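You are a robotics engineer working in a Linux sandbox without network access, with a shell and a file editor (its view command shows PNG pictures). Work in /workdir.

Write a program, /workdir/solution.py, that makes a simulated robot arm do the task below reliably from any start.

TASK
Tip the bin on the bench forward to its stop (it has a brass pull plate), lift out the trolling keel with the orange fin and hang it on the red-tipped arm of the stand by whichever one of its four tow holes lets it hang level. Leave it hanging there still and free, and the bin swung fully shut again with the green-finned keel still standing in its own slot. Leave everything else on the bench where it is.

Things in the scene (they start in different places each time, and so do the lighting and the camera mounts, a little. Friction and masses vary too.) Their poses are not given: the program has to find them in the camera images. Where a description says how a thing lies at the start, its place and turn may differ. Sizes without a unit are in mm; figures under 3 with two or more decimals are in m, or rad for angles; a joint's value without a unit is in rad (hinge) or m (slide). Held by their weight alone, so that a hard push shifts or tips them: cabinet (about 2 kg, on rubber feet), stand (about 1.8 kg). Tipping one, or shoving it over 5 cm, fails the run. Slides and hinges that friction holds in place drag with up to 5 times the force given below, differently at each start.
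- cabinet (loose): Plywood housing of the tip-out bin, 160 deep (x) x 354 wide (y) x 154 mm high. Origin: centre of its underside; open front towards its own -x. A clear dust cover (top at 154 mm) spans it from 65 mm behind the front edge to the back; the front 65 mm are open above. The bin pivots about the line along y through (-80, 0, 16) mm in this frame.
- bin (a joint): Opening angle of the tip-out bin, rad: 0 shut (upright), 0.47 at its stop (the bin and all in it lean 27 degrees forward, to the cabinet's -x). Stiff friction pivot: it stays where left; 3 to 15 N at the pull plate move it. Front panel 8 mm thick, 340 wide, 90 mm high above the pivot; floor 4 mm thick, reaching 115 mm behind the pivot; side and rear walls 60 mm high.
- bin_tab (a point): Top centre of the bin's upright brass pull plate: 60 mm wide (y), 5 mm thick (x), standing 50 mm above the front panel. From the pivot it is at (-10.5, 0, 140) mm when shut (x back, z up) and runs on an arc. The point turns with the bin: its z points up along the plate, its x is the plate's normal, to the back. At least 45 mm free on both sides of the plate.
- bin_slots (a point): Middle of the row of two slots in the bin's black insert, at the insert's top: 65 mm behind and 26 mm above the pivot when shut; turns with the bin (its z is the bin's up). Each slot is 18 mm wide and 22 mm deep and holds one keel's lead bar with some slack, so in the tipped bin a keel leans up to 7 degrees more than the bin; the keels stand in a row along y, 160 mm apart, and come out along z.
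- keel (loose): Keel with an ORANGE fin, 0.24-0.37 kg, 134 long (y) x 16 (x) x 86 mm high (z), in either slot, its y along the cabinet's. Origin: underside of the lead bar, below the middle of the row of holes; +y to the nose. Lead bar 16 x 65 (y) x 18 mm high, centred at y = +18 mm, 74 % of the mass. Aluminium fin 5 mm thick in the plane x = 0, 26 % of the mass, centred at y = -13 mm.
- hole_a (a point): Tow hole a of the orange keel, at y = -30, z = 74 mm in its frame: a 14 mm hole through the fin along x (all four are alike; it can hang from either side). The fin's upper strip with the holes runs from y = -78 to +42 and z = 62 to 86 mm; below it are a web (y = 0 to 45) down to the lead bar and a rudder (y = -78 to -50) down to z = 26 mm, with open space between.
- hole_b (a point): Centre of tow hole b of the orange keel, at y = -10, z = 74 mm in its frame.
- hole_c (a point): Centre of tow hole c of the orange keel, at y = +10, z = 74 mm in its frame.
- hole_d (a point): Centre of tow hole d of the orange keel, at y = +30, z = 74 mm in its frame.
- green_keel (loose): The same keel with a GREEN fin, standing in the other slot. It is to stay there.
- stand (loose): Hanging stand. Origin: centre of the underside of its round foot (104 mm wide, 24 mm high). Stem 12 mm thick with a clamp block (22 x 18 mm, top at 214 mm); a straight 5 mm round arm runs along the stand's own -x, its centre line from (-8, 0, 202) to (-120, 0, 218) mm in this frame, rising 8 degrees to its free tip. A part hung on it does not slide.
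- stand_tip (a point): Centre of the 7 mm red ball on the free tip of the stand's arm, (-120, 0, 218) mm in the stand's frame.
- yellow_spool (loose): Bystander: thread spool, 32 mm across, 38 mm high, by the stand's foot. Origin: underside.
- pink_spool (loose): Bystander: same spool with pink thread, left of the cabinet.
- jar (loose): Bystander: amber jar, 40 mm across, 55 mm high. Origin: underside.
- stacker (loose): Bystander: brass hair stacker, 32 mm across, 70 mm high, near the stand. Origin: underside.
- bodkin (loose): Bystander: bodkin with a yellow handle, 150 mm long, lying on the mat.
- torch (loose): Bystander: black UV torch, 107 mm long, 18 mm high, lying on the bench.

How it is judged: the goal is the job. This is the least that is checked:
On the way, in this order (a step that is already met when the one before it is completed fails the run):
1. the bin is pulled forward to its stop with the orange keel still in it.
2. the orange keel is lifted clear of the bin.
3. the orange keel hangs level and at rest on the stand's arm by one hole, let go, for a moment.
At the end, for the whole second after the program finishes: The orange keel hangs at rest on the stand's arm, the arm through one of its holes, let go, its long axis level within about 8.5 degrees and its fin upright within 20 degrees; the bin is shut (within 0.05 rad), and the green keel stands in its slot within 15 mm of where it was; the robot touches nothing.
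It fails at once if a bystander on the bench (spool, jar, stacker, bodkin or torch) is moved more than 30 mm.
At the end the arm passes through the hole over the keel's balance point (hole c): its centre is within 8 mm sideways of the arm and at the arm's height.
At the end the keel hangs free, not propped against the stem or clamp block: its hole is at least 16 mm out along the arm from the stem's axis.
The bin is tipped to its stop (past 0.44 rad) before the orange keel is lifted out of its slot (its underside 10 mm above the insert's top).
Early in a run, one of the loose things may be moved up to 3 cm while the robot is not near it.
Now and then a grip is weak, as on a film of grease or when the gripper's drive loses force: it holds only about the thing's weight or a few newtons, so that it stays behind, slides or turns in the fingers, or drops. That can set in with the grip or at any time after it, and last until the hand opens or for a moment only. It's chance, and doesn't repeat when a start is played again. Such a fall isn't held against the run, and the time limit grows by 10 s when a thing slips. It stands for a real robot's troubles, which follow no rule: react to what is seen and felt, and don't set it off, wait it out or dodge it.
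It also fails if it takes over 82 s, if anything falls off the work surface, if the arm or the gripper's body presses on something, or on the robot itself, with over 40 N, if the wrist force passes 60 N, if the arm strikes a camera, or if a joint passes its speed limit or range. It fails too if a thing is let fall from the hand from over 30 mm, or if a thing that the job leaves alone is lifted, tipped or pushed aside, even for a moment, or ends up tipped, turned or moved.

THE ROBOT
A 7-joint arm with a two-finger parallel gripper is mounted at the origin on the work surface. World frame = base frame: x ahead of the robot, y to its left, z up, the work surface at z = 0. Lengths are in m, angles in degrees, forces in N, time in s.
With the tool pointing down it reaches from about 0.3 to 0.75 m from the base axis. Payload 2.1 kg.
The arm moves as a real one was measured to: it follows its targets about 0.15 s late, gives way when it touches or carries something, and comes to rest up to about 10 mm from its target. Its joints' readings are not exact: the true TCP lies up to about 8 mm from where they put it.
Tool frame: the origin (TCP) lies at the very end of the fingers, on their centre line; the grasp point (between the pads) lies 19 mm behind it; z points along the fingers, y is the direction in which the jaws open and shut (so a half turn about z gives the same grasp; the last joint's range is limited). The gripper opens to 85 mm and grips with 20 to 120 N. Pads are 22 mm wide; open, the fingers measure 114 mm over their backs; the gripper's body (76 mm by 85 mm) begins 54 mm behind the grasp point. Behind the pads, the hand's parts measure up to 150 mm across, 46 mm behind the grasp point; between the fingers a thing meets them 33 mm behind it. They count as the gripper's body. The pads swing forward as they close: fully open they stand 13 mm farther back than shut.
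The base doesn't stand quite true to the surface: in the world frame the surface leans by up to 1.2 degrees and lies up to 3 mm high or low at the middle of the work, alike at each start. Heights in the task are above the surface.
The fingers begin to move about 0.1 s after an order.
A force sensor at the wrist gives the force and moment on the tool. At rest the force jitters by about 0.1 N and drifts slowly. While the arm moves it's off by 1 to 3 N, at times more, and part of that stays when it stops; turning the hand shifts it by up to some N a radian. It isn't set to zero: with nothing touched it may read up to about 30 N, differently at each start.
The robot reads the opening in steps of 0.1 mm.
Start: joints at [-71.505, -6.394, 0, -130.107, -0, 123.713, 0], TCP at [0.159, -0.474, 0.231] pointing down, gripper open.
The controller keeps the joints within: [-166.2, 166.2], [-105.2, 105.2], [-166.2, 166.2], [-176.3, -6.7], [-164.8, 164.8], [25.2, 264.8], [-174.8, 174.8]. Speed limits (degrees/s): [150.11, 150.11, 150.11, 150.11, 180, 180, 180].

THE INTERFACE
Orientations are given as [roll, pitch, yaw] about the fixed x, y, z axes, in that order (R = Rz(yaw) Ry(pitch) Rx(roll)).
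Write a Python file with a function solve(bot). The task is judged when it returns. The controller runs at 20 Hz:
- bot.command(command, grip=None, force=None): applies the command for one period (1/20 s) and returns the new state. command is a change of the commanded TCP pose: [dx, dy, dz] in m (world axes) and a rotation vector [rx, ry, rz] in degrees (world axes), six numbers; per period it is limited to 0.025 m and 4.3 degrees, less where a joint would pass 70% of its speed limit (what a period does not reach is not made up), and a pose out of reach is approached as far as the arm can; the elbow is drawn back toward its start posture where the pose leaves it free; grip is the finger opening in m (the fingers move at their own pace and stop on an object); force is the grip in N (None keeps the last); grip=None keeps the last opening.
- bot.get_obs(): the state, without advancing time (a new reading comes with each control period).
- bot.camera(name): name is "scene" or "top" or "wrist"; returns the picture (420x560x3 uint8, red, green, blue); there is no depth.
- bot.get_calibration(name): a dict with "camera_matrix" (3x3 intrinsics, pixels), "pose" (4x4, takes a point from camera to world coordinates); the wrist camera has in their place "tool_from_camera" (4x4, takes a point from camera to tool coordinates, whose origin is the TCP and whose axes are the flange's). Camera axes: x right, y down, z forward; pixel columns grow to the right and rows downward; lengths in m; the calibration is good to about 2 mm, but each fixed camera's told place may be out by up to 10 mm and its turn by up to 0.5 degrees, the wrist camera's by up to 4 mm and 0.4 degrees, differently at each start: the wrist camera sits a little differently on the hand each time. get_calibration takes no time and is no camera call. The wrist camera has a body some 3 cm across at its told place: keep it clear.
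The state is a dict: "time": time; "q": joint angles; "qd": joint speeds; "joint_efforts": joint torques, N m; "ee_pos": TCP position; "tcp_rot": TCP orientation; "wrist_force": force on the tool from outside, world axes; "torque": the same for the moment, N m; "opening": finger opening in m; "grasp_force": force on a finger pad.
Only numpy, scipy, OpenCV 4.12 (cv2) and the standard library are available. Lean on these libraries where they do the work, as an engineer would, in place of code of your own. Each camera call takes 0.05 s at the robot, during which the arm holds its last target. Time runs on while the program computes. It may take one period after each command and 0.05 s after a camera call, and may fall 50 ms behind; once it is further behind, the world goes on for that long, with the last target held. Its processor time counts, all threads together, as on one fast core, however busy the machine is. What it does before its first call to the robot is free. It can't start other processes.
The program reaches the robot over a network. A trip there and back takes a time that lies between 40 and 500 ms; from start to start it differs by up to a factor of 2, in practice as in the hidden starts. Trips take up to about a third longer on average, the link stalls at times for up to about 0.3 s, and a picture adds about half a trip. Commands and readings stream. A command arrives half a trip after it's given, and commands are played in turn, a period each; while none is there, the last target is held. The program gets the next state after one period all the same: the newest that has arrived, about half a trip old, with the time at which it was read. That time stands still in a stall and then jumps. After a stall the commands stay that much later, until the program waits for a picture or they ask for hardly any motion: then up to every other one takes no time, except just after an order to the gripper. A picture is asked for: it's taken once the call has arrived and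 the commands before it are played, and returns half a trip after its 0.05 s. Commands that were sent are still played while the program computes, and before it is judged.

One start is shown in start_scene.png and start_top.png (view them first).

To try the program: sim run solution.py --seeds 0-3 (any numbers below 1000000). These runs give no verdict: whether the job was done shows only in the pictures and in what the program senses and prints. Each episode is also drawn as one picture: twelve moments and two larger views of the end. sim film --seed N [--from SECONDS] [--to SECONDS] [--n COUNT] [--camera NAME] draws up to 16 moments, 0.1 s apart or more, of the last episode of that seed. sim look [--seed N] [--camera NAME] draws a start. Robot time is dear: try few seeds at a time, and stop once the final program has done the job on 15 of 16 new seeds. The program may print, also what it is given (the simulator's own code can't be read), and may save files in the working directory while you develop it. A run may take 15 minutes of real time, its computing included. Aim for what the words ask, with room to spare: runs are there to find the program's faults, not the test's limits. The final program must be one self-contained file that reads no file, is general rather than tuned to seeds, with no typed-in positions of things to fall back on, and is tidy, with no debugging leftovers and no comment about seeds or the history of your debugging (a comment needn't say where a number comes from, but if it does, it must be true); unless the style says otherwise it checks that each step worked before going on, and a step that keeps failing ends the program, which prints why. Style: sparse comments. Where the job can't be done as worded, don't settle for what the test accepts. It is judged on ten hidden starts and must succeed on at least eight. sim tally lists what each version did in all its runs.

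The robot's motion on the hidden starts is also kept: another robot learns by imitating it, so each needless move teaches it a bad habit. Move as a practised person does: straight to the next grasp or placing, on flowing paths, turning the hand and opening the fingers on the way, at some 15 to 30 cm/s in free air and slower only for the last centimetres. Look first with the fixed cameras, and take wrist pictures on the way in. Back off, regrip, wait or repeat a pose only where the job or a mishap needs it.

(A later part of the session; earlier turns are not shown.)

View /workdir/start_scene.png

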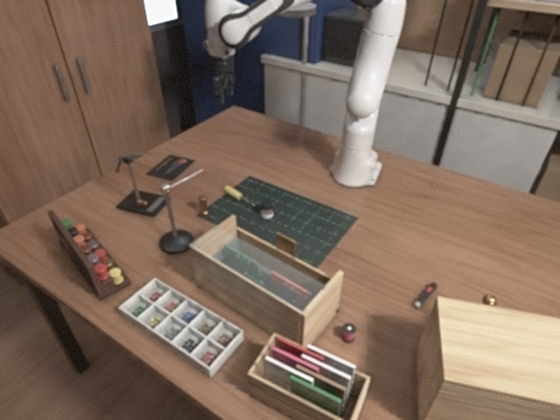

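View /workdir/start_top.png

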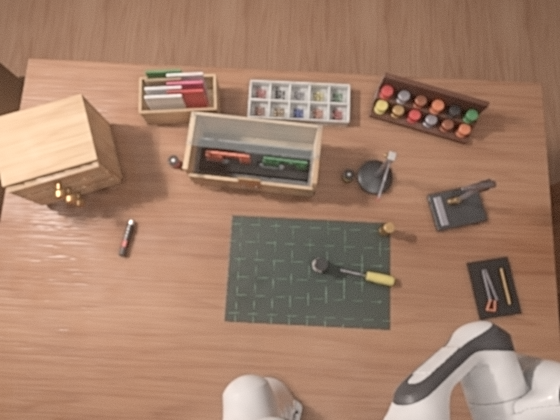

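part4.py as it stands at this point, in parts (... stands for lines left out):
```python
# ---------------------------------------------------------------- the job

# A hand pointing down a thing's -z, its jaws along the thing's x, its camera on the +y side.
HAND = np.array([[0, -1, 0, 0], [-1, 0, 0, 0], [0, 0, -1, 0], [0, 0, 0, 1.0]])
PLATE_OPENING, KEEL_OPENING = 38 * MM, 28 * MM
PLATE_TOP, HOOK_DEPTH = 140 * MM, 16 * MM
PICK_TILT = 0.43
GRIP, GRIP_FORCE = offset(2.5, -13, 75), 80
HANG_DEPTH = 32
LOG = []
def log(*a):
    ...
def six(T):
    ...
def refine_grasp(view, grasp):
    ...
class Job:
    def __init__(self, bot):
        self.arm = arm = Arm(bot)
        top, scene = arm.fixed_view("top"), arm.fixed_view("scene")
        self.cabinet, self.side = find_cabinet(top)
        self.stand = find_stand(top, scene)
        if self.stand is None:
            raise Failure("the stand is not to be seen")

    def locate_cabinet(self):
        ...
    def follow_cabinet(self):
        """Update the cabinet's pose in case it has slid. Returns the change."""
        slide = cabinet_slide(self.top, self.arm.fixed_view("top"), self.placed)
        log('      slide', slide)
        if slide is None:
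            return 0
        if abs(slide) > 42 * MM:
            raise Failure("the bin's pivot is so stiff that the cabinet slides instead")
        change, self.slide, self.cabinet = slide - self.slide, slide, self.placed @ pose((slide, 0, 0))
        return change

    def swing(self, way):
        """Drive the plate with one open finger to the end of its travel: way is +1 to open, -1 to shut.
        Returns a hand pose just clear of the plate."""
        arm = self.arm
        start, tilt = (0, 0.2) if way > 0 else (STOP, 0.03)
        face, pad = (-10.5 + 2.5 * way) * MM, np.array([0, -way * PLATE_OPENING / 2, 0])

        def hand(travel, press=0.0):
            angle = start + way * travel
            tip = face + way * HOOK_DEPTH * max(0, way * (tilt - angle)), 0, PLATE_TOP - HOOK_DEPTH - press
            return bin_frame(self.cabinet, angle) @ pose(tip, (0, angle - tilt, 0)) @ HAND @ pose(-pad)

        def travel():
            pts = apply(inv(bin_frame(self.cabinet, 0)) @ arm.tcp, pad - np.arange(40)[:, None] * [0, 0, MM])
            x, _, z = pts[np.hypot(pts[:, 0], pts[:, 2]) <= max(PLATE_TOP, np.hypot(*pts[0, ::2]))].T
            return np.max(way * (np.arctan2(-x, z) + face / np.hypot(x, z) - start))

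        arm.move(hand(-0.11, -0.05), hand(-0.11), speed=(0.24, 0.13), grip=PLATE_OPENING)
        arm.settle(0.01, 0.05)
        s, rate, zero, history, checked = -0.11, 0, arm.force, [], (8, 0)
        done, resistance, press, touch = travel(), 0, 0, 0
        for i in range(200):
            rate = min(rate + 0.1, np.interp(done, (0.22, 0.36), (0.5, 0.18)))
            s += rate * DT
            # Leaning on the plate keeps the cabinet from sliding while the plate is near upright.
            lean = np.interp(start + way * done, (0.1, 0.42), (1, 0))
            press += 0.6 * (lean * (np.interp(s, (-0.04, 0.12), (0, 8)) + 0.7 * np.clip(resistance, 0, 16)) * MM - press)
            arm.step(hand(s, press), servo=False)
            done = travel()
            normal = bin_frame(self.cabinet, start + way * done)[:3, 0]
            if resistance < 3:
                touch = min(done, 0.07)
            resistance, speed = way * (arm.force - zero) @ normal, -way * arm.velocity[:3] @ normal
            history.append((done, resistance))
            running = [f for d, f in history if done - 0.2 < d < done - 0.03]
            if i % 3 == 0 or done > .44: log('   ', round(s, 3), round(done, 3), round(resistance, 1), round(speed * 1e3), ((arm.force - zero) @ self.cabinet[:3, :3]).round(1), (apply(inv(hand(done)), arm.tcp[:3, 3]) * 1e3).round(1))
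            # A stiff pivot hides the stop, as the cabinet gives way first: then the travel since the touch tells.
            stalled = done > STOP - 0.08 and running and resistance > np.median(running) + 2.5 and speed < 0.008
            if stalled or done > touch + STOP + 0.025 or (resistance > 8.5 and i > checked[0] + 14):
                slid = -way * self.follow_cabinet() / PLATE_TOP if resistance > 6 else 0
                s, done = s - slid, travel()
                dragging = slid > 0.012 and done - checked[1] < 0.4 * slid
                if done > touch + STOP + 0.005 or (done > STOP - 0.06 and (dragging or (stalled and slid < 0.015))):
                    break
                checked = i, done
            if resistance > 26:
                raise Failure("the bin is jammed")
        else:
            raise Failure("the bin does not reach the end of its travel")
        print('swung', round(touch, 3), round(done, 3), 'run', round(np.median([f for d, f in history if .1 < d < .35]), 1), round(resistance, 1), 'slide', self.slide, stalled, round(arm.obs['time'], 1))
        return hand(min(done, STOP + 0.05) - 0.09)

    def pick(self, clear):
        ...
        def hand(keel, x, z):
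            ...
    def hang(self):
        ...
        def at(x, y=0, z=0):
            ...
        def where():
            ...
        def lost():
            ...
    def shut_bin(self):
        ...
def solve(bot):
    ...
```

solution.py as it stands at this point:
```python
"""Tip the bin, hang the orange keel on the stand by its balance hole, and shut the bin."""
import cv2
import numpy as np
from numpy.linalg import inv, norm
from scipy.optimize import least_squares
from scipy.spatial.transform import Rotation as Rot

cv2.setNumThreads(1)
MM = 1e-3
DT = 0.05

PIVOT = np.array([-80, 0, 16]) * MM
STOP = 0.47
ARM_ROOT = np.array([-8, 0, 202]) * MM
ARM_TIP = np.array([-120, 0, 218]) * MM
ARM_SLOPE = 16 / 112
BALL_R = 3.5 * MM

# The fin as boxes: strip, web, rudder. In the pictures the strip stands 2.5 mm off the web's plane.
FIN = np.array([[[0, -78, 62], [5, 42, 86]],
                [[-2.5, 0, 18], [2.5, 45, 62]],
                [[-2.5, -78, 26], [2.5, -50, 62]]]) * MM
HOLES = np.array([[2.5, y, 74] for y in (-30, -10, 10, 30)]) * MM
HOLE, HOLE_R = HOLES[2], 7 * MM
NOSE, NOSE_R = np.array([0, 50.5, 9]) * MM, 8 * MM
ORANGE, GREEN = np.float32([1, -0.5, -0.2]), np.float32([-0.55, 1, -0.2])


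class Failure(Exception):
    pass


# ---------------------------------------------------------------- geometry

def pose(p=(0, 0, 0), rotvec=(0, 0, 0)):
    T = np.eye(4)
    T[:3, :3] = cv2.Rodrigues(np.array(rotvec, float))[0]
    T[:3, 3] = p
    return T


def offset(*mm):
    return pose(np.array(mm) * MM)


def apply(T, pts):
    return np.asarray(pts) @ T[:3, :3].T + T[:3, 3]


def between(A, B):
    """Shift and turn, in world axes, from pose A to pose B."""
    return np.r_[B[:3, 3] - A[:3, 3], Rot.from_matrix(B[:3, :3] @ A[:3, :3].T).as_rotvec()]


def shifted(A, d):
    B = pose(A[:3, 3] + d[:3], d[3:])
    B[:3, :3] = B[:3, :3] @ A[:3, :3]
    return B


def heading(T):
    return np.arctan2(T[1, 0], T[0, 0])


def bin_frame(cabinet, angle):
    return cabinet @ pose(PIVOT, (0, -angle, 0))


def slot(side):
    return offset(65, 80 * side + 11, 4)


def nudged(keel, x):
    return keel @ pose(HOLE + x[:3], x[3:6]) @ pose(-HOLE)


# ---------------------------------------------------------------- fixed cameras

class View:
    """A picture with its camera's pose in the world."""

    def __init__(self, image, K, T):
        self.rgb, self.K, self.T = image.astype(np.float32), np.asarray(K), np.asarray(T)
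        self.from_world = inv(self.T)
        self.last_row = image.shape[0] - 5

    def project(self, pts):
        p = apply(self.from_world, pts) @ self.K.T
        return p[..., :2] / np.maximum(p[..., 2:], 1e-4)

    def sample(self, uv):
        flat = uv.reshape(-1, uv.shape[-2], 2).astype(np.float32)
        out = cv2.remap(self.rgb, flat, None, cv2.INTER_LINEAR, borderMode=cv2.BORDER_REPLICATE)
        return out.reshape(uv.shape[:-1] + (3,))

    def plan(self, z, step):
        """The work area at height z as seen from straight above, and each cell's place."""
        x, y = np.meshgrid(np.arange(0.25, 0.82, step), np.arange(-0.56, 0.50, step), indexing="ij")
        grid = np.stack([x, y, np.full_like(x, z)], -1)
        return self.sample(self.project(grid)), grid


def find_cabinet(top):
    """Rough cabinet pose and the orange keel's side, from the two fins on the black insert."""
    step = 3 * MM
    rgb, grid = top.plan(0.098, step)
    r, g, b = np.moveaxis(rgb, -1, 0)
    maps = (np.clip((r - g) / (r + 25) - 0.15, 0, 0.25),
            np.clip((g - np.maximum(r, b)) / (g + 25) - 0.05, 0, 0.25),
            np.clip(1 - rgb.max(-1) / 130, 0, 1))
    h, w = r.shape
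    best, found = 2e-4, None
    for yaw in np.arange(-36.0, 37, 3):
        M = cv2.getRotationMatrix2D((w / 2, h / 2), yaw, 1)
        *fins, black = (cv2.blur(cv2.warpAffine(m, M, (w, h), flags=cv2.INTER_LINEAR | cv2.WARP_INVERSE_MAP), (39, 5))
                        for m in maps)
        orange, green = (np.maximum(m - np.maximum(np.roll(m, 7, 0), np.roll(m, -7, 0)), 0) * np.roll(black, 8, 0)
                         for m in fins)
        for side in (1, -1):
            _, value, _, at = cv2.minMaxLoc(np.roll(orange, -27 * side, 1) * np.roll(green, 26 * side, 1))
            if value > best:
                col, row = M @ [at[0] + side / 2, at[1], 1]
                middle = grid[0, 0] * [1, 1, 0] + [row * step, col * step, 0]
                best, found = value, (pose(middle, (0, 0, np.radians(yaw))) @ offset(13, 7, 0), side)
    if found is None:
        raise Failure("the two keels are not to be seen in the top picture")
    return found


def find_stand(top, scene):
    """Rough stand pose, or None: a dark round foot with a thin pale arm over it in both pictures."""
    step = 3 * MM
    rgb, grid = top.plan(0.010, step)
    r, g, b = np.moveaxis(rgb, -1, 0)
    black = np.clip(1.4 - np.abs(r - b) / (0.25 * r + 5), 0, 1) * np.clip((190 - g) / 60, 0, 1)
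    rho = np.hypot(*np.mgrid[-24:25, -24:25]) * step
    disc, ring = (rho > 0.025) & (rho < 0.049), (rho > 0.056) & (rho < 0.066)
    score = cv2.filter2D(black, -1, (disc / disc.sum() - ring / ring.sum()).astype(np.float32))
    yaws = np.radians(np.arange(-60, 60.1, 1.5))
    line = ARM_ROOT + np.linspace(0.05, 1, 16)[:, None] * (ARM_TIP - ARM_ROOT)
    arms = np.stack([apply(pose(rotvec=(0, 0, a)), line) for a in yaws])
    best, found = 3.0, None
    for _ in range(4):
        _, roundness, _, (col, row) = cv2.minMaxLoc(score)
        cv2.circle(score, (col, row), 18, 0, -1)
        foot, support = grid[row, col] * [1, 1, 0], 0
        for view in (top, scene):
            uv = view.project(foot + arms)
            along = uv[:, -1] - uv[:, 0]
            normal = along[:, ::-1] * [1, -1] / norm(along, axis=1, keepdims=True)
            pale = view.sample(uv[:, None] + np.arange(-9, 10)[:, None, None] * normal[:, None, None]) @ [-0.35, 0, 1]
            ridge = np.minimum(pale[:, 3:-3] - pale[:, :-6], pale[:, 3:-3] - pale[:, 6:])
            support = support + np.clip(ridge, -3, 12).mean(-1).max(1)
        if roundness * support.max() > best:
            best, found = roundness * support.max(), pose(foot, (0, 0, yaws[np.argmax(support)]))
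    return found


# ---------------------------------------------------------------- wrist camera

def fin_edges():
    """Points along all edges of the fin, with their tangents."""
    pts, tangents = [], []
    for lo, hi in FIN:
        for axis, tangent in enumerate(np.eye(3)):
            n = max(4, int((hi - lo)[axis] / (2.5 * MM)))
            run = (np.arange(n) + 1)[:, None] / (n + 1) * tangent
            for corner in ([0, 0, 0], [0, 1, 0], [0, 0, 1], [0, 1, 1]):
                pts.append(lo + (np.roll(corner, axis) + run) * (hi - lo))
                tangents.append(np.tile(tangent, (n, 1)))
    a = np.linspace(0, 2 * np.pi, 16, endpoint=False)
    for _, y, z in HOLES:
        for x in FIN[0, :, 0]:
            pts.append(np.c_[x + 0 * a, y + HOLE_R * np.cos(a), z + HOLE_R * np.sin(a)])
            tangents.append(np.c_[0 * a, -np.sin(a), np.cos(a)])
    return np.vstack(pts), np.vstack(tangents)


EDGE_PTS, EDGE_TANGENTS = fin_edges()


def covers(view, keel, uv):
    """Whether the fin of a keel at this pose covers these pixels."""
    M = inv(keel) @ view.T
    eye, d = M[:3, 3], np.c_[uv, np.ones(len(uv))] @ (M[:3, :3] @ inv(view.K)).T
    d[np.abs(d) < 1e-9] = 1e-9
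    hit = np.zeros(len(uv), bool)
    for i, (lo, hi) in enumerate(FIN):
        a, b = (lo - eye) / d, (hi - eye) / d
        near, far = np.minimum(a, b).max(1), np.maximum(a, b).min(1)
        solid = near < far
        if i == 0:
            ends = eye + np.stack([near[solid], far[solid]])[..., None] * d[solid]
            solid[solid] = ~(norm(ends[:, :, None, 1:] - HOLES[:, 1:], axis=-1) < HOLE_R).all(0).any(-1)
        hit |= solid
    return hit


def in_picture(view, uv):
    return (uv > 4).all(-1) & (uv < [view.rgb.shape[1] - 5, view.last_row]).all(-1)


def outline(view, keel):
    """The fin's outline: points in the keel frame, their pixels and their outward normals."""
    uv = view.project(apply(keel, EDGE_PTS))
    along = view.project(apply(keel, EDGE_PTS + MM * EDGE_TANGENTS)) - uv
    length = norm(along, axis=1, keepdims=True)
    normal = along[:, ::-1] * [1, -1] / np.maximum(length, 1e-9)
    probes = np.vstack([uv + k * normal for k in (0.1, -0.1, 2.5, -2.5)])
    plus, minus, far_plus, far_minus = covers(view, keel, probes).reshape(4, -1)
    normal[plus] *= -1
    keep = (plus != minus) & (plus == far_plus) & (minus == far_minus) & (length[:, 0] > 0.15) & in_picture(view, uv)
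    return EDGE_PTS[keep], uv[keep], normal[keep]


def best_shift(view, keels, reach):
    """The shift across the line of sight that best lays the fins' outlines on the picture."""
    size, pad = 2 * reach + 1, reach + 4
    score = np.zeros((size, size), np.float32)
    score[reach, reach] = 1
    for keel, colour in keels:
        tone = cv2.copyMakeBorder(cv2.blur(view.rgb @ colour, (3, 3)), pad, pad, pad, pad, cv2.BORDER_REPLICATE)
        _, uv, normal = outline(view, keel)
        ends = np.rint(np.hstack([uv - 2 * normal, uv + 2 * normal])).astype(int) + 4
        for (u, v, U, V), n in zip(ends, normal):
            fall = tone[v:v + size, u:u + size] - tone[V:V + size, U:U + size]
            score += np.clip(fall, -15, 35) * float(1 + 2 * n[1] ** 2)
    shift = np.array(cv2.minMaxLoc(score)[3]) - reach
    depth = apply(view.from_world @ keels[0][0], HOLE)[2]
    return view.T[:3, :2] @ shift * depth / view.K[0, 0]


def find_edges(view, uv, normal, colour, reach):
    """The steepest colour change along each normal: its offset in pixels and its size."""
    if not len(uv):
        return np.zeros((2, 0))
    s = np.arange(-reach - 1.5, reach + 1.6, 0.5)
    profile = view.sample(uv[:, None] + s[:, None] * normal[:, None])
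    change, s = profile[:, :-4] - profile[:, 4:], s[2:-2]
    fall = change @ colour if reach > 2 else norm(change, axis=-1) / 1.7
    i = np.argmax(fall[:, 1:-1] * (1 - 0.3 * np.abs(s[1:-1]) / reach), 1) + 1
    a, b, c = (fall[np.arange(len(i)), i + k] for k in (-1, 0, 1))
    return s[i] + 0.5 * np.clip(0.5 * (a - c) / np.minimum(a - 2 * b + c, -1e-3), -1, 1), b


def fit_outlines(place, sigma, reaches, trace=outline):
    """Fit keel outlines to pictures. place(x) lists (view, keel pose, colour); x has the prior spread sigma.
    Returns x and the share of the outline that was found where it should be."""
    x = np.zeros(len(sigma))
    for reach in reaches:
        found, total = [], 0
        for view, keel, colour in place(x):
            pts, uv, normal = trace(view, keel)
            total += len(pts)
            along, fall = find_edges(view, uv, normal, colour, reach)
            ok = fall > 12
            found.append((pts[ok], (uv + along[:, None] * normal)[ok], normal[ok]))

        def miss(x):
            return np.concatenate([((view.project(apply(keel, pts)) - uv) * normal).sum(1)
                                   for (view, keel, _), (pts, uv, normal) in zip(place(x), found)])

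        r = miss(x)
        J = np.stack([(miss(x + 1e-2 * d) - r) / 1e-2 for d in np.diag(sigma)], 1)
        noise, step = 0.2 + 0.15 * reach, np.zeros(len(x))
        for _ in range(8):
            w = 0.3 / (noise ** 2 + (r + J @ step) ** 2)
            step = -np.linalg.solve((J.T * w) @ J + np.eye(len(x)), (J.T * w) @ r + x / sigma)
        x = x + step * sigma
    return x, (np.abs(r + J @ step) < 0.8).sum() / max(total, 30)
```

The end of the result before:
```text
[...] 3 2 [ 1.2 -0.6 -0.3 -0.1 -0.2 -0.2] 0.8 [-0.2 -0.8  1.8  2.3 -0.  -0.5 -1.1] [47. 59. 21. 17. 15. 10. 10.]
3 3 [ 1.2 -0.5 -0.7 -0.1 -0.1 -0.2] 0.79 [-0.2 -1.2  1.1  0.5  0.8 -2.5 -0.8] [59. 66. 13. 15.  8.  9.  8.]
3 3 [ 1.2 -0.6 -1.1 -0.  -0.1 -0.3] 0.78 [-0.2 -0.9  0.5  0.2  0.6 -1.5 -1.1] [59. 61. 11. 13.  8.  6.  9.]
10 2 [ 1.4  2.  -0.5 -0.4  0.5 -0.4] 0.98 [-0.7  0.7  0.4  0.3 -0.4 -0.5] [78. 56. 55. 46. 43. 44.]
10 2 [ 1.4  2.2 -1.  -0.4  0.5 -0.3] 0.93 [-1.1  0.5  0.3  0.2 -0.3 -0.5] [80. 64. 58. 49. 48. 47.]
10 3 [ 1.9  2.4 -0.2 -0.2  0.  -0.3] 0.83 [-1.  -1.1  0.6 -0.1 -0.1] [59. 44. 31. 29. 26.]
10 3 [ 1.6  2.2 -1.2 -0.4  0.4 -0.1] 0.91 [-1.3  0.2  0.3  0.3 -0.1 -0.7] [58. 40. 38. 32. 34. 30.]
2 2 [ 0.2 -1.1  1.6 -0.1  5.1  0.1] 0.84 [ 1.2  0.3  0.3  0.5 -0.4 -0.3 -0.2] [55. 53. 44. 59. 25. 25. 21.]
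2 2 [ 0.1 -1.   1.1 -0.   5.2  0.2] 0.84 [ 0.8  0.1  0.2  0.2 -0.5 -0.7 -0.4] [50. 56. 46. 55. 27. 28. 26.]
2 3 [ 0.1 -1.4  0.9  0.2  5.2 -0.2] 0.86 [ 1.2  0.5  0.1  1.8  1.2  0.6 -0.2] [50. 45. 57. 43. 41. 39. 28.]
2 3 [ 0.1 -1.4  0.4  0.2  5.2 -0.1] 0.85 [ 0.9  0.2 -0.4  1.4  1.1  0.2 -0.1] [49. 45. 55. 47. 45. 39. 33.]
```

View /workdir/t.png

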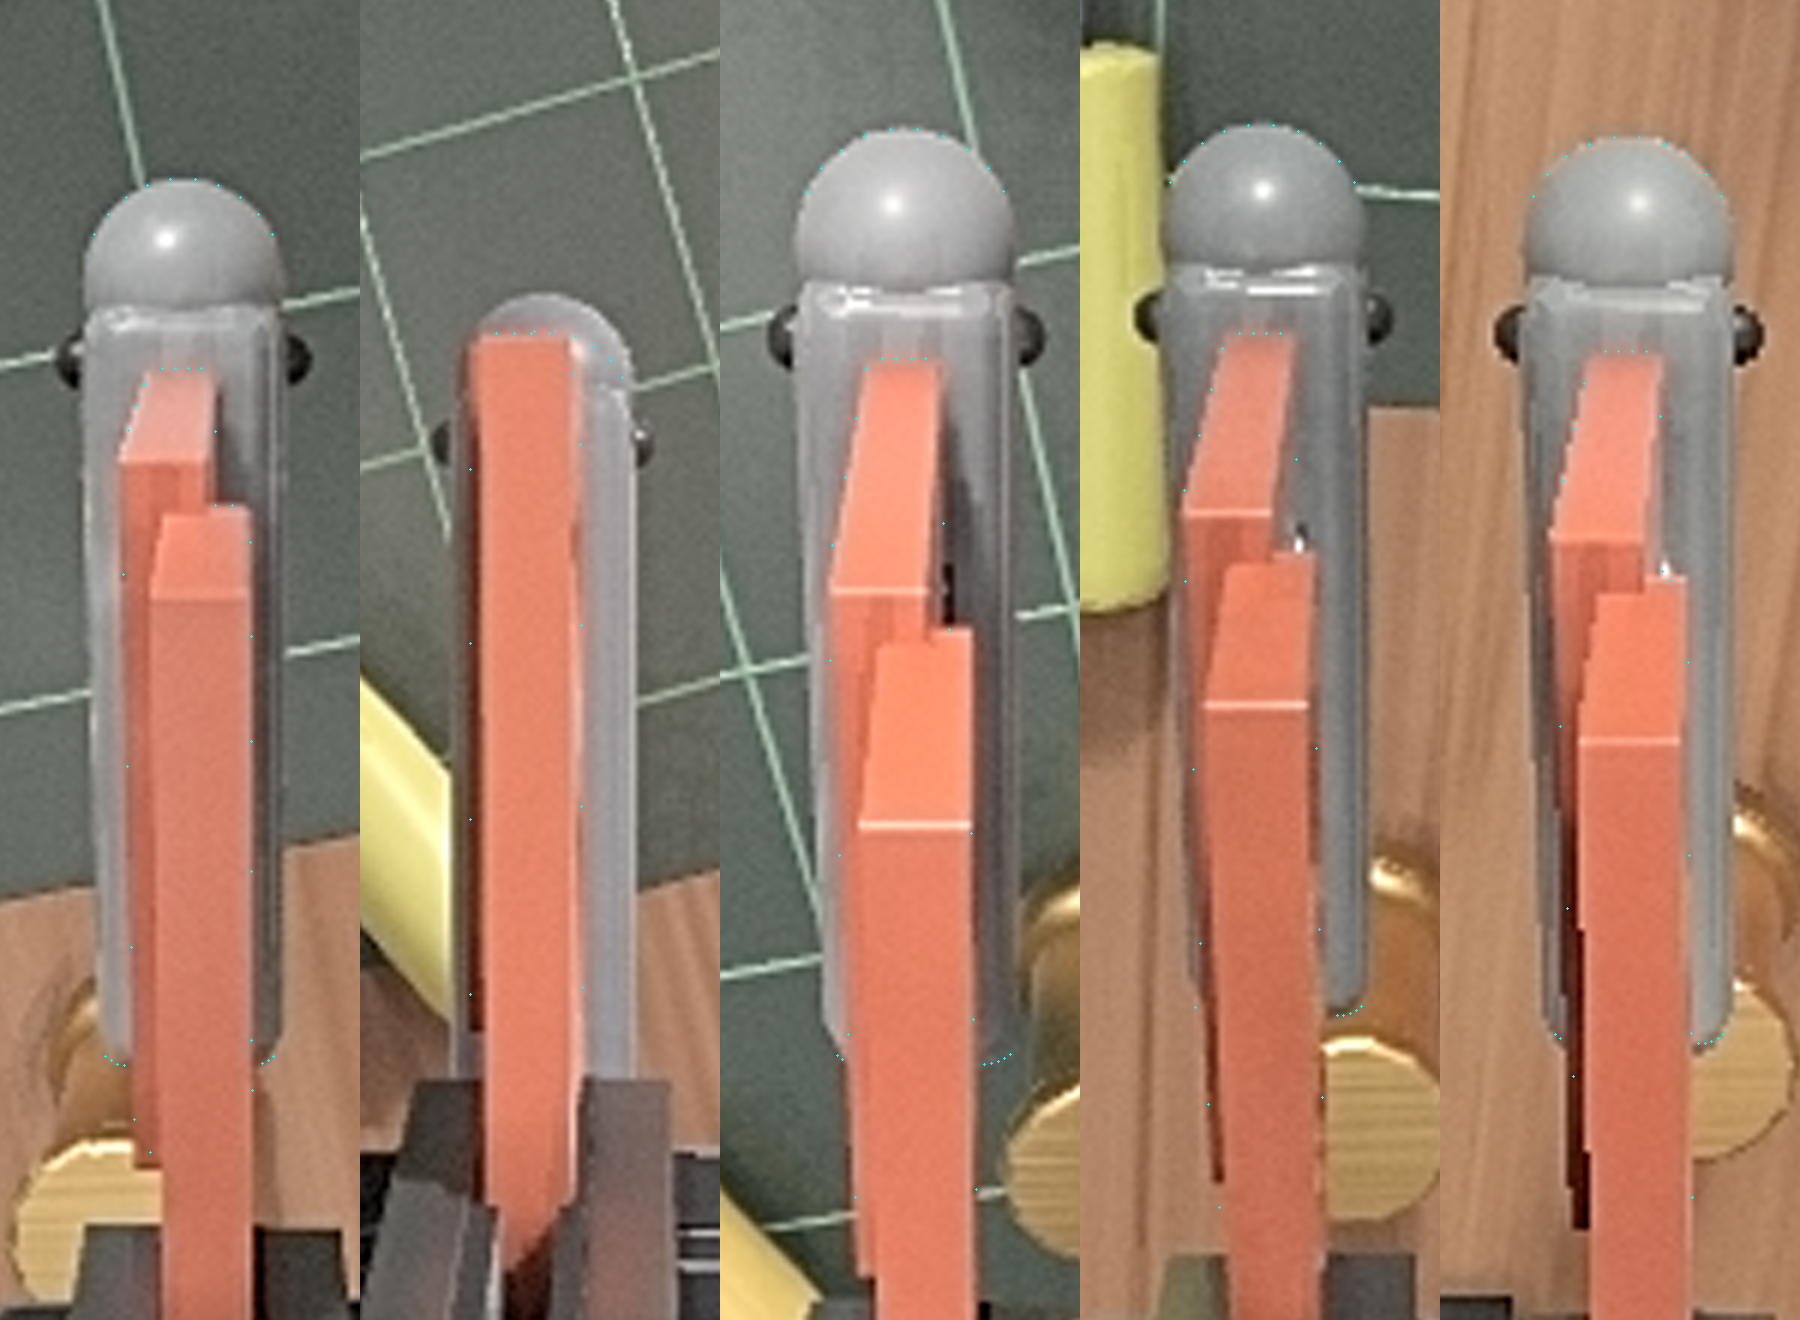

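```bash
cd /workdir; sed -i 's/\[5, -10.4, 17\]/[5, -10.7, 17]/' part1.py; cat > part4.py <<'E'
# ---------------------------------------------------------------- the job

# A hand pointing down a thing's -z, its jaws along the thing's x, its camera on the +y side.
HAND = np.array([[0, -1, 0, 0], [-1, 0, 0, 0], [0, 0, -1, 0], [0, 0, 0, 1.0]])
PLATE_OPENING, KEEL_OPENING = 38 * MM, 28 * MM
PLATE_TOP, HOOK_DEPTH = 140 * MM, 16 * MM
PICK_TILT = 0.45
GRIP, GRIP_FORCE = offset(2.5, -13, 75), 80
HANG_DEPTH = 32


LOG = []  #DBG
def log(*a): LOG.append(' '.join(map(str, a)))  #DBG
def six(T): return np.r_[T[:3, 3] * 1e3, Rot.from_matrix(T[:3, :3]).as_rotvec(degrees=True)].round(1)  #DBG
def refine_grasp(view, grasp):
    """The keel's pose in the hand, from a view in the tool frame, and whether it has slipped."""
    found, share = refine_keel(view, [grasp], 15, [.003, .003, .0015, .02, .012, .012], held_outline)
    moved = between(grasp @ pose(HOLE), found @ pose(HOLE))
    print('  held', round(share, 2), (moved * np.repeat([1e3, 57.3], 3)).round(1), six(found @ pose(HOLE))[:3])  #DBG
    if share > 0.65 and (np.abs(moved[[0, 2, 4]]) < [3.5 * MM, 2.5 * MM, 0.045]).all():
        return found, False
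    guesses = [pose((0, 0, drop)) @ grasp @ GRIP @ pose(rotvec=(-turn, 0, 0)) @ inv(GRIP)
               for turn in np.arange(-0.07, 0.7, 0.07) for drop in (0, 0.006, 0.012)]
    other, other_share = refine_keel(view, guesses, 15, [.003, .003, .002, .03, .012, .012], held_outline)
    print('  slipped', round(other_share, 2), six(inv(grasp @ pose(HOLE)) @ other @ pose(HOLE)))  #DBG
    if max(share, other_share) < 0.4:
        raise Failure("cannot make out how the keel lies in the fingers")
    return (other, True) if other_share > share + 0.12 else (found, False)


class Job:
    def __init__(self, bot):
        self.arm = arm = Arm(bot)
        top, scene = arm.fixed_view("top"), arm.fixed_view("scene")
        self.cabinet, self.side = find_cabinet(top)
        self.stand = find_stand(top, scene)
        if self.stand is None:
            raise Failure("the stand is not to be seen")
        self.exit = []

    def locate_cabinet(self):
        arm = self.arm
        for arch in (0.035, 0, 0):
            arm.move(bin_frame(self.cabinet, 0) @ offset(-15, 0, 215) @ pose(rotvec=(0, -0.2, 0)) @ HAND,
                     grip=PLATE_OPENING, speed=0.25, arch=arch)
            self.top = arm.fixed_view("top")
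            arm.settle(0.01, 0.03)
            c0 = self.cabinet  #DBG
            self.cabinet, share = refine_cabinet(arm.look(), self.cabinet, self.side)
            print('cab', six(self.cabinet), self.side, six(inv(c0) @ self.cabinet), round(share, 2))  #DBG
            if share > 0.42:
                self.placed, self.slide = self.cabinet, 0
                return
        raise Failure("the keels are not where the top picture put them")

    def follow_cabinet(self):
        """Update the cabinet's pose in case it has slid. Returns the change."""
        slide = cabinet_slide(self.top, self.arm.fixed_view("top"), self.placed)
        log('      slide', slide)  #DBG
        if slide is None:
            return 0
        if abs(slide) > 42 * MM:
            raise Failure("the bin's pivot is so stiff that the cabinet slides instead")
        change, self.slide, self.cabinet = slide - self.slide, slide, self.placed @ pose((slide, 0, 0))
        return change

    def swing(self, way):
        """Drive the plate with one open finger to the end of its travel: way is +1 to open, -1 to shut."""
        arm = self.arm
        start, tilt = (0, 0.2) if way > 0 else (STOP, 0.03)
        face, pad = (-10.5 + 2.5 * way) * MM, np.array([0, -way * PLATE_OPENING / 2, 0])

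        def hand(travel, press=0.0):
            angle = start + way * travel
            tip = face + way * HOOK_DEPTH * max(0, way * (tilt - angle)), 0, PLATE_TOP - HOOK_DEPTH - press
            return bin_frame(self.cabinet, angle) @ pose(tip, (0, angle - tilt, 0)) @ HAND @ pose(-pad)

        def travel():
            """How far the pad's face has driven the plate."""
            x, _, z = apply(inv(bin_frame(self.cabinet, 0)) @ arm.tcp, pad - np.arange(40)[:, None] * [0, 0, MM]).T
            radius = np.hypot(x, z)
            return np.max(way * (np.arctan2(-x, z) + face / radius - start)[radius <= max(PLATE_TOP, radius[0])])

        arm.move(hand(-0.1, -0.05), hand(-0.1), speed=(0.24, 0.13), grip=PLATE_OPENING)
        arm.settle(0.01, 0.05)
        s, rate, zero, history, checked = -0.1, 0, arm.force, [], 12
        done, resistance, press, touch = travel(), 0, 0, 0
        for i in range(200):
            rate = min(rate + 0.1, np.interp(done, (0.05, 0.1, 0.22, 0.36), (0.42 - 0.08 * way, 0.5, 0.5, 0.18)))
            s += rate * DT
            # Leaning on the plate keeps the cabinet from sliding.
            lean = np.interp(start + way * done, (0.1, 0.42), (1, 0.5) if way > 0 else (0.5, 0))
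            press += 0.6 * (lean * (np.interp(s, (-0.04, 0.15), (0, 11)) + 0.6 * np.clip(resistance, 0, 15)) * MM - press)
            arm.step(hand(s, press), servo=False)
            done = travel()
            if resistance < 3:
                touch = min(done, 0.07)
            normal = bin_frame(self.cabinet, start + way * done)[:3, 0]
            resistance, speed = way * (arm.force - zero) @ normal, -way * arm.velocity[:3] @ normal
            history.append((done, resistance))
            running = [f for d, f in history if done - 0.2 < d < done - 0.03]
            if i % 3 == 0 or done > .44: log('   ', round(s, 3), round(done, 3), round(resistance, 1), round(speed * 1e3), ((arm.force - zero) @ self.cabinet[:3, :3]).round(1), (apply(inv(hand(done)), arm.tcp[:3, 3]) * 1e3).round(1))  #DBG
            # A stiff pivot hides the stop, as the cabinet gives way first: then the travel since the touch tells.
            stalled = done > STOP - 0.08 and running and resistance > np.median(running) + 2.5 and speed < 0.008
            if stalled or done > touch + STOP + 0.015 or (resistance > 8.5 and i > checked + 16):
                slid = -way * self.follow_cabinet() / PLATE_TOP if resistance > 6 else 0
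                s, done, checked = s - slid, travel(), i
                if done > touch + STOP - (0.025 if slid > 0.015 else 0) or (stalled and slid < 0.015):
                    break
            if resistance > 26:
                raise Failure("the bin is jammed")
        else:
            raise Failure("the bin does not reach the end of its travel")
        print('swung', round(touch, 3), round(done, 3), 'run', round(np.median([f for d, f in history if .1 < d < .35]), 1), round(resistance, 1), 'slide', self.slide, stalled, round(arm.obs['time'], 1))  #DBG
        self.exit = [hand(min(done, STOP + 0.05) - 0.09)]

    def pick(self):
        """Grip the orange keel's strip beside its balance hole."""
        arm = self.arm
        keel = bin_frame(self.cabinet, STOP) @ slot(self.side)
        # Rolling the hand in the fin's plane keeps the wrist from lining up with the forearm.
        bearing = np.arctan2(keel[1, 3], keel[0, 3]) - heading(self.cabinet)
        roll = max(0, np.interp(norm(keel[:2, 3]), (0.56, 0.7), (0.36, 0.2)) - 0.39 * abs(np.sin(bearing)))
        grip = GRIP @ pose(rotvec=(-np.copysign(roll, bearing), 0, 0)) @ offset(0, 0, -13) @ HAND

        def as_gripped(keel):
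            """The fingers will turn the keel about its foot into their own plane."""
            return keel @ pose(rotvec=(0, np.arctan2(*(inv(keel) @ bin_frame(self.cabinet, PICK_TILT))[[0, 2], 2]), 0))

        lookout = as_gripped(keel) @ offset(-8, 0, 70) @ grip
        if self.exit:
            arm.move(self.exit[0], offset(0, 20 * self.side, 40) @ self.exit[0], lookout,
                     speed=(0.3, 0.2, 0.22), blend=(0, 0.5, 0.45))
        else:
            arm.move(lookout, grip=PLATE_OPENING)
        self.exit = []
        guesses = [keel @ pose(rotvec=(0, lean, 0)) for lean in (-0.12, -0.07, -0.02, 0.04)]
        for _ in range(3):
            arm.settle(0.01, 0.02)
            found, share = refine_keel(arm.look(), guesses, 45, [.005, .005, .004, .012, .04, .02])
            print('keel', six(inv(keel) @ found), round(share, 2), 'roll', round(np.copysign(roll, bearing), 2))  #DBG
            if share > 0.5:
                break
        else:
            raise Failure("the orange keel is not standing in its slot")
        keel = as_gripped(found)
        arm.move(keel @ offset(0, 0, 35) @ grip, keel @ grip, speed=(0.15, 0.11), blend=0.7, grip=KEEL_OPENING)
        arm.settle(0.004, 0.025, 0.4)
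        f0 = arm.force  #DBG
        print('at', six(inv(arm.ref) @ arm.tcp), arm.obs['q'].round())  #DBG
        arm.step(arm.ref, 0, GRIP_FORCE)
        stand = find_stand(arm.fixed_view("top"), arm.fixed_view("scene"))
        print('stand', six(self.stand), stand is not None and six(inv(self.stand) @ stand))  #DBG
        if stand is not None and norm((stand - self.stand)[:3, 3]) < 0.06:
            self.stand = stand
        opening = arm.fingers(0, GRIP_FORCE)
        self.grasp = shifted(inv(grip), between(inv(grip), inv(arm.tcp) @ keel) * [1, 0, 1, 0, 1, 0])
        print('grasp', round(opening * 1e3, 1), round(arm.obs['grasp_force']), (arm.force - f0).round(1), six(self.grasp @ grip))  #DBG
        return 1.5 * MM < opening < 7 * MM

    def dropped(self):
        return self.arm.obs["opening"] < 1.5 * MM

    def on_arm(self, x, y=0, z=0):
        """The hand pose that puts the hole x mm along the stand's arm from the ball, and (y, z) mm off it."""
        return self.ball @ offset(x, y, z - ARM_SLOPE * x) @ pose(-HOLE) @ inv(self.held)

    def hole(self):
        """Where the hole is, in the terms of on_arm."""
        x, y, z = apply(inv(self.ball) @ self.arm.tcp @ self.held, HOLE) / MM
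        return np.array([x, y, z + ARM_SLOPE * x])

    def carry(self):
        arm = self.arm
        self.held = self.grasp
        self.ball = pose((0, 0, self.cabinet[2, 3])) @ self.stand @ pose(ARM_TIP)
        out = pose(bin_frame(self.cabinet, STOP)[:3, 2] * 0.06) @ arm.tcp
        above = self.cabinet @ offset(-85, 75 * self.side + 11, 180) @ inv(self.held)
        return arm.move(out, above, self.on_arm(-75, 80, 25), self.on_arm(-75, 0, 4),
                        speed=(0.12, 0.22, 0.26, 0.2), blend=(0, 0.55, 0.4, 0.7), stop=self.dropped)

    def sight(self, sightings):
        """Measure the keel in the fingers and the ball from one wrist picture."""
        arm = self.arm
        arm.settle(0.01, 0.012)
        view = arm.look()
        if self.dropped():
            return False
        above_fingers = View(view.rgb, view.K, arm.camera["tool_from_camera"], last_row=250)
        self.held, slipped = refine_grasp(above_fingers, self.grasp)
        if slipped:
            self.grasp = self.held
        uv = find_ball(view, self.ball[:3, 3], 40 if sightings else 140)
        if uv is None:
            raise Failure("the red ball is not in the wrist picture")
        sightings.append((view, uv))
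        ball = triangulate(sightings, self.ball[:3, 3])
        self.ball = pose(ball, (0, 0, arm_heading(view, ball, heading(self.ball))))
        print('ball', six(self.ball), [(v.project(ball) - u).round(1) for v, u in sightings], self.hole().round(1))  #DBG
        return True

    def thread(self, aim):
        """Feed the hole over the ball, aiming (y, z) mm off it, and lower it on to the arm.
        Returns whether the arm bears the keel, and the force felt in the stand's axes."""
        arm = self.arm
        zero, x, sink, rate = arm.force, self.hole()[0], 0, 0
        rest = between(self.on_arm(x, *aim), arm.ref)
        for i in range(160):
            depth, *aside = self.hole() - [0, *aim]
            felt = (arm.force - zero) @ self.ball[:3, :3]
            if i % 3 == 0: log('   ', self.hole().round(1), felt.round(1))  #DBG
            if depth > HANG_DEPTH - 8 and felt[2] > 1.4:
                return True, felt
            if felt[0] < (-2.2 if depth < 6 else -3.5) or (sink > 10 and aside[1] < -10) or self.dropped():
                break
            wanted = np.interp(norm(aside) - 0.25 * max(0, -10 - x), (1.3, 2.6), (32, 0)) if x < -4 else 50
            rate = min(rate + 8, max(rate - 12, wanted), 5 * (HANG_DEPTH - x))
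            x, rest = x + rate * DT, rest * 0.7
            sink = min(12, sink + 20 * DT * (x > HANG_DEPTH - 6))
            arm.step(shifted(self.on_arm(x, aim[0], aim[1] - sink), rest))
        return False, felt

    def hang(self):
        """Returns False if the keel was dropped."""
        arm, aim = self.arm, np.zeros(2)
        for search in (3.5, -3.5, 7, -7, 10.5, 0):
            sightings = []
            if not self.sight(sightings):
                return False
            if norm(self.hole()[1:]) > 20:
                arm.move(self.on_arm(-70))
                sightings = []
                if not self.sight(sightings):
                    return False
            if not (arm.move(self.on_arm(-24, *aim), speed=0.12, stop=self.dropped) and self.sight(sightings)):
                return False
            seated, felt = self.thread(aim)
            print('seat', seated, round(arm.obs['time'], 1), self.hole().round(1), felt.round(1))  #DBG
            if seated:
                return True
            # A ball that met the hole's rim pushes toward where the hole belongs.
            depth = self.hole()[0]
            back = self.on_arm(depth - 8, *aim), self.on_arm(-65, *aim)
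            aim = aim + 3 * felt[1:] / norm(felt[1:]) if norm(felt[1:]) > 1.5 and depth < 6 else np.array([0, search])
            if self.dropped() or not arm.move(*back, speed=(0.1, 0.07), stop=self.dropped):
                return False
        raise Failure("the stand's arm does not go through the hole")

    def let_go(self):
        arm = self.arm
        keel = arm.tcp @ self.held
        for _ in range(20):
            arm.step(arm.ref, KEEL_OPENING, servo=False)
            if arm.obs["opening"] > 12 * MM:
                break
        arm.move(offset(0, 0, 55) @ arm.ref, grip=PLATE_OPENING)
        found, share = refine_keel(arm.look(), [keel], 30, [.004, .004, .002, .08, .1, .1])
        print('hung', six(inv(keel @ pose(HOLE)) @ found @ pose(HOLE)), round(share, 2), six(found)[3:])  #DBG
        if share < 0.25:
            raise Failure("the keel is not seen hanging on the arm")

    def run(self):
        self.locate_cabinet()
        self.swing(+1)
        for _ in range(4):
            if self.pick() and self.carry() and self.hang():
                break
            print("lost the keel", round(self.arm.obs['time'], 1))
            self.arm.fingers(PLATE_OPENING)
        else:
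            raise Failure("the keel keeps slipping out of the fingers")
        self.let_go()
        self.swing(-1)
        self.arm.move(self.exit[0], offset(0, 0, 65) @ self.exit[0], speed=(0.3, 0.18))
        self.arm.settle(.01, .02); self.arm.look(); self.follow_cabinet(); print('end slide', self.slide)  #DBG


def solve(bot):
    try:
        Job(bot).run()
    except Failure as why:
        print("Stopped:", why)
E
sed -i 's/def __init__(self, image, K, T):/def __init__(self, image, K, T, last_row=415):/; s/self.last_row = image.shape\[0\] - 5/self.last_row = last_row/' part1.py
cat > go.sh <<'E'
cat ${SRC:-part1.py part2.py part3.py part4.py} ${EXTRA} wrap.py > dev.py
for s in "$@"; do sim run dev.py --seeds $s | grep -v -e '^1 run' -e printed:; mv data/last.pkl data/r$s.pkl; done
E
bash go.sh 0 1 4 5 6 7
```

```text
seed 0: ran (26.83 s, 0.17 s of it while the program computed)
  peaks (forces smoothed over 0.04 s; joint_speed as a share of its limit): {'wrist_N': 17.15, 'joint_speed': 0.34}
    cab [614.5 181.2   7.8  -0.1  -0.1  -6.3] 1 [ 5.1 -4.2  7.8 -0.1 -0.2 -0.3] 0.64
    swung 0.047 0.533 run 11.6 12.1 slide 0.0 False 7.9
    keel [-3.5  1.5  2.2  0.  -1.1  0.3] 0.77 roll 0.05
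    at [ 2.1  3.1 -0.8 -0.6  0.2 -0.1] [  25.   16.    2. -126.  -45.  156.  163.]
    stand [ 589. -305.    0.    0.    0.  -12.] [0. 0. 0. 0. 0. 0.]
    grasp 3.1 80 [-3.6 -0.7  3. ] [-0.4  0.   1.4  0.  -0.2  0. ]
      held 0.79 [-0.3 -1.9 -0.7 -0.6 -0.7  0.1] [-23.7  -1.9 -12.5]
    ball [ 467.4 -289.4  225.8    0.     0.   -11.8] [array([0., 0.])] [-71.7  10.9   5.1]
      held 0.76 [-0.2 -1.8  0.  -0.2 -0.9 -0.4] [-23.6  -1.8 -11.7]
    ball [ 468.5 -291.2  222.7    0.     0.   -11.8] [array([0. , 0.5]), array([-0., -0.])] [-24.9   1.1   1.1]
    seat True 18.6 [30.6 -0.1 -3.5] [-0.5  0.1  1.5]
    hung [ 1.1  0.7 -0.3 -3.6 -0.9  0.2] 0.55 [ -3.7  -0.4 -11.6]
    swung -0.046 0.431 run 4.6 9.3 slide 0.0 True 24.1
    end slide -0.001
seed 0 drawn, picture: /workdir/pics/film_25_0.png
seed 1: ran (44.62 s, 2.36 s of it while the program computed)
  peaks (forces smoothed over 0.04 s; joint_speed as a share of its limit): {'wrist_N': 15.66, 'joint_speed': 0.47}
    cab [600.8 107.2   6.2  -0.4  -0.2  12.6] -1 [ 16.6 -17.9   6.2  -0.4  -0.1   0.6] 0.61
    swung 0.01 0.495 run 10.3 11.6 slide -0.0005 False 7.4
    keel [-0.9  1.3 -1.4 -0.  -2.   0. ] 0.95 roll -0.26
    at [-0.1  2.2  0.1 -0.7  0.1  0.1] [   7.    9.   -7. -137.   60.  156.   20.]
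    stand [ 580.  -347.     0.     0.     0.   -13.5] [ 0.  0.  0.  0.  0. -3.]
    grasp 3.2 79 [ 0.4  0.6 -1.2] [ 0.3  0.   0.5  0.  -0.1  0. ]
      held 0.63 [-0.5  1.7  0.4  0.   0.2 -0.1] [-22.2   1.7  -5.2]
      slipped 0.75 [ -2.3   2.3 -11.9  -2.5   0.2   0.1]
    ball [ 468.9 -336.6  224.2    0.     0.   -17.7] [array([0., 0.])] [-87.3  22.6   2.2]
      held 0.46 [-0.3  1.8  0.4  0.4  1.6 -0. ] [-22.    1.8  -5.3]
      slipped 0.71 [ -2.3   2.3 -12.   -2.4   0.1   0.1]
    ball [ 469.  -336.7  224.2    0.     0.   -16.3] [array([ 0., -0.])] [-70.3   4.3 -11.9]
      held 0.77 [-0.  -0.   0.2 -0.1  0.  -0.1] [-20.9   2.3   6.7]
    ball [ 469.8 -336.7  222.4    0.     0.   -17.5] [array([ 0.2, -0.8]), array([-0.,  0.])] [-23.7  -0.5   1. ]
    seat False 19.0 [-4.4  0.2  0.7] [-3.3 -1.   2.5]
      held 0.69 [-0.   0.   0.2 -0.1  0.2 -0.1] [-20.8   2.3   6.6]
    ball [ 472.  -336.4  222.4    0.     0.   -19.3] [array([-0.,  0.])] [-65.4  -2.7  -0.2]
      held 0.66 [ 0.  -0.1  0.2 -0.3  0.3 -0.1] [-20.8   2.3   6.7]
    ball [ 472.9 -336.4  220.2    0.     0.   -18.1] [array([ 0. , -0.6]), array([0., 0.])] [-22.5   0.4   2.9]
    seat False 22.7 [-5.2 -0.5  2.4] [-2.3 -1.3  1.1]
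      held 0.71 [-0.   0.   0.2 -0.1  0.1 -0.1] [-20.9   2.3   6.6]
    ball [ 473.3 -336.6  220.2    0.     0.   -19.9] [array([-0.,  0.])] [-65.4  -4.2   3.4]
      held 0.63 [-0.  -0.   0.2 -0.3  0.2 -0.1] [-20.8   2.3   6.7]
      slipped 0.96 [-0.1  1.3 -4.3  3.  -0.1  0.1]
    ball [ 473.7 -336.2  219.7    0.     0.   -19.1] [array([-0. , -1.1]), array([0. , 0.1])] [-22.1  -1.2  -0.5]
    seat False 27.0 [-3.4 -2.7  4.5] [-2.9  0.2  1.7]
      held 0.62 [0.1 0.1 0.1 0.3 0.5 0. ] [-20.7   2.6  11. ]
      slipped 0.79 [-0.  -0.3 -0.1 -3.1  0.1  0.3]
    ball [ 476.8 -338.8  219.7    0.     0.   -16.9] [array([0., 0.])] [-67.3   0.6   4.7]
      held 0.75 [-0.   0.   0.1  0.1  0.   0.1] [-20.5   2.5  11. ]
    ball [ 476.8 -338.2  220.7    0.     0.   -17.1] [array([ 0.3, -1.2]), array([-0. ,  0.1])] [-21.   -4.7   4.3]
    seat False 31.2 [-3.9 -2.6  7.6] [-2.2 -0.3  0.9]
      held 0.55 [-0.   0.   0.1  0.3  0.1 -0.1] [-20.5   2.5  11. ]
      slipped 0.83 [ 0.1 -0.3  1.4  0.3 -0.1  0.2]
    ball [ 478.2 -337.8  220.7    0.     0.   -20.9] [array([0., 0.])] [-64.8  -8.7   9.6]
      held 0.75 [-0.  -0.   0.1  0.   0.3 -0.1] [-20.6   2.4   9.6]
    ball [ 479.5 -337.2  217.2    0.     0.   -18.5] [array([-0.2, -2. ]), array([0. , 0.1])] [-22.5   0.4  -5.7]
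    seat True 36.2 [ 31.  -0. -11.] [-0.5  1.1  1.6]
    hung [ 1.9  3.2  1.4  2.5 -3.2 -1.6] 0.75 [  1.9  -3.8 -20.2]
    swung 0.07 0.466 run 3.3 6.7 slide 0.0 True 41.7
    end slide 0.0
seed 1 drawn, picture: /workdir/pics/film_26_1.png
seed 4: ran (27.55 s, 0.11 s of it while the program computed)
  peaks (forces smoothed over 0.04 s; joint_speed as a share of its limit): {'wrist_N': 19.52, 'joint_speed': 0.43}
    cab [668.6 121.8   2.8  -0.3  -0.2   3.5] -1 [20.3 -2.9  2.8 -0.3 -0.2  0.5] 0.56
    swung 0.045 0.525 run 11.6 12.9 slide -0.001 False 8.5
    keel [-2.   2.2  1.2 -0.2 -1.6  0.1] 0.96 roll 0.25
    at [-0.6  3.3 -0.5 -0.8  0.  -0.1] [   7.   15.   -3. -130.  -56.  163.  145.]
    stand [ 631.  -314.     0.     0.     0.   -13.5] [ 0.7 -2.9  0.   0.   0.   0. ]
    grasp 3.5 79 [-0.5 -0.1 -0.4] [-0.4  0.   0.7  0.  -0.1  0. ]
      held 0.95 [ 0.  -0.3 -0.3  0.1 -0.3 -0.1] [-22.9  -0.3 -17.3]
    ball [ 523.5 -303.7  220.8    0.     0.   -12.7] [array([0., 0.])] [-86.9  15.6   3.7]
      held 0.97 [-0.  -0.2 -0.5 -0.  -0.3  0.1] [-22.9  -0.2 -17.5]
    ball [ 523.3 -301.7  221.4    0.     0.   -12.3] [array([ 0.2, -3. ]), array([-0. ,  0.2])] [-19.8  -3.   -0.3]
    seat True 19.4 [31.6 -0.1 -5.1] [-0.7  0.2  2.5]
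    hung [ 1.5 -7.8  0.3  2.2 -1.3 -0.8] 0.49 [  2.   -1.2 -13.1]
    swung -0.063 0.42 run 4.2 9.4 slide -0.0015 True 24.6
    end slide -0.0015
seed 4 drawn, picture: /workdir/pics/film_27_4.png
seed 5: ran (26.82 s, 0.1 s of it while the program computed)
  peaks (forces smoothed over 0.04 s; joint_speed as a share of its limit): {'wrist_N': 18.33, 'joint_speed': 0.41}
    cab [562.5 220.    4.   -0.5  -0.2   9.6] -1 [14.1  8.1  4.  -0.5 -0.2  0.6] 0.71
    swung 0.048 0.526 run 12.6 14.1 slide -0.001 False 7.9
    keel [ 0.3  1.3 -1.7  0.  -2.3  0.1] 0.9 roll 0.31
    at [-1.5  2.1  1.  -0.8 -0.1 -0.2] [   2.    7.   15. -141.  -68.  155.  162.]
    stand [ 568.  -233.     0.     0.     0.    -1.5] [0. 0. 0. 0. 0. 0.]
    grasp 3.6 80 [-3.8 -0.8  3.2] [ 1.4  0.  -1.   0.  -0.   0. ]
      held 0.9 [ 0.4 -1.6 -0.2  0.2 -0.3  0.1] [-20.4  -1.6 -20.4]
    ball [ 451.5 -239.   222.     0.     0.    -2.7] [array([0., 0.])] [-77.    9.3   5.8]
      held 0.83 [ 0.4 -1.6  0.6  0.1 -0.5  0.1] [-20.3  -1.6 -19.5]
    ball [ 453.1 -240.3  218.6    0.     0.    -2.5] [array([-0.1, -3. ]), array([0. , 0.2])] [-24.7   1.5   0.6]
    seat True 18.7 [30.1 -0.2 -3.1] [-0.4  1.9  3.8]
    hung [ 4.9  1.1  1.5 -1.5  1.4  0.3] 0.38 [-1.3  1.5 -2.2]
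    swung -0.053 0.43 run 5.7 8.2 slide -0.002 True 24.1
    end slide -0.002
seed 5 drawn, picture: /workdir/pics/film_28_5.png
seed 6: ran (26.55 s, 0.1 s of it while the program computed)
  peaks (forces smoothed over 0.04 s; joint_speed as a share of its limit): {'wrist_N': 14.42, 'joint_speed': 0.44}
    cab [595.   89.3   9.   -0.3  -0.1  -2.6] 1 [14.  -1.2  9.  -0.3 -0.1 -2.6] 0.61
    swung 0.046 0.533 run 9.6 9.0 slide 0.0 False 7.5
    keel [-2.3  4.8  0.2 -0.2 -1.3  0.3] 0.85 roll 0.18
    at [ 1.   2.4  1.5 -0.8  0.1 -0.1] [   7.   10.   14. -135.  -56.  153.  164.]
    stand [ 592. -260.    0.    0.    0.  -18.] [ 0.  0.  0.  0.  0. -0.]
    grasp 3.2 80 [-1.9  0.1  1.4] [ 0.7  0.  -1.   0.  -0.2  0. ]
      held 0.89 [-1.1 -1.8 -1.3 -0.1 -0.5 -0.4] [-23.1  -1.8 -18.5]
    ball [ 481.7 -226.3  227.     0.     0.   -20.8] [array([-0.,  0.])] [-80.8   1.5   2.6]
      held 0.93 [-0.9 -1.8 -0.9 -0.1 -0.8 -0.4] [-22.9  -1.8 -18. ]
    ball [ 482.3 -226.   225.8    0.     0.   -20.4] [array([-0.1, -2.4]), array([0. , 0.1])] [-21.   -0.9   0.9]
    seat True 18.0 [33.6  0.1 -5. ] [-0.5  0.1  1.4]
    hung [ 2.6 -4.7  1.   0.6 -1.5 -0.5] 0.63 [  0.2  -1.4 -20.8]
    swung 0.07 0.434 run 2.7 7.0 slide 0.0005 True 23.5
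    end slide 0.0
seed 6 drawn, picture: /workdir/pics/film_29_6.png
seed 7: ran (27.62 s, 0.22 s of it while the program computed)
  peaks (forces smoothed over 0.04 s; joint_speed as a share of its limit): {'wrist_N': 17.85, 'joint_speed': 0.34}
    cab [685.  206.4   7.8   0.1  -0.2  -6.2] -1 [12.6  7.3  7.8  0.1 -0.2 -0.2] 0.76
    swung 0.047 0.534 run 11.9 12.6 slide -0.0005 False 8.2
    keel [-2.4  2.7  1.5 -0.2 -1.7  0.1] 0.82 roll 0.11
    at [-2.2 -0.1  2.2 -0.6  0.  -0.1] [  19.   18.   -6. -125.  -42.  160.  149.]
    stand [ 643. -239.    0.    0.    0.    9.] [0. 0. 0. 0. 0. 0.]
    grasp 3.3 80 [-4.4 -0.7  3.6] [ 2.4  0.  -1.7  0.  -0.2  0. ]
      held 0.91 [-0.2  0.9 -0.3  0.  -0.3 -0.2] [-20.8   0.9 -16.8]
    ball [ 521.5 -266.6  225.8    0.     0.     9.6] [array([-0.,  0.])] [-71.8  10.1   2.8]
      held 0.94 [ 0.2  1.6  1.4 -0.  -0.8  0.6] [-20.3   1.6 -15. ]
    ball [ 521.9 -266.6  224.7    0.     0.    10. ] [array([ 0.1, -1.2]), array([-0. ,  0.1])] [-24.5   0.2  -1.7]
    seat True 19.3 [31.5 -0.8 -5.7] [-0.1  0.3  1.6]
    hung [ 1.8 -0.   2.7 -1.  -2.4  1.6] 0.73 [-0.8 -2.3 11.6]
    swung -0.042 0.428 run 4.2 7.0 slide 0.0 True 24.9
    end slide 0.0
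seed 7 drawn, picture: /workdir/pics/film_30_7.png
```

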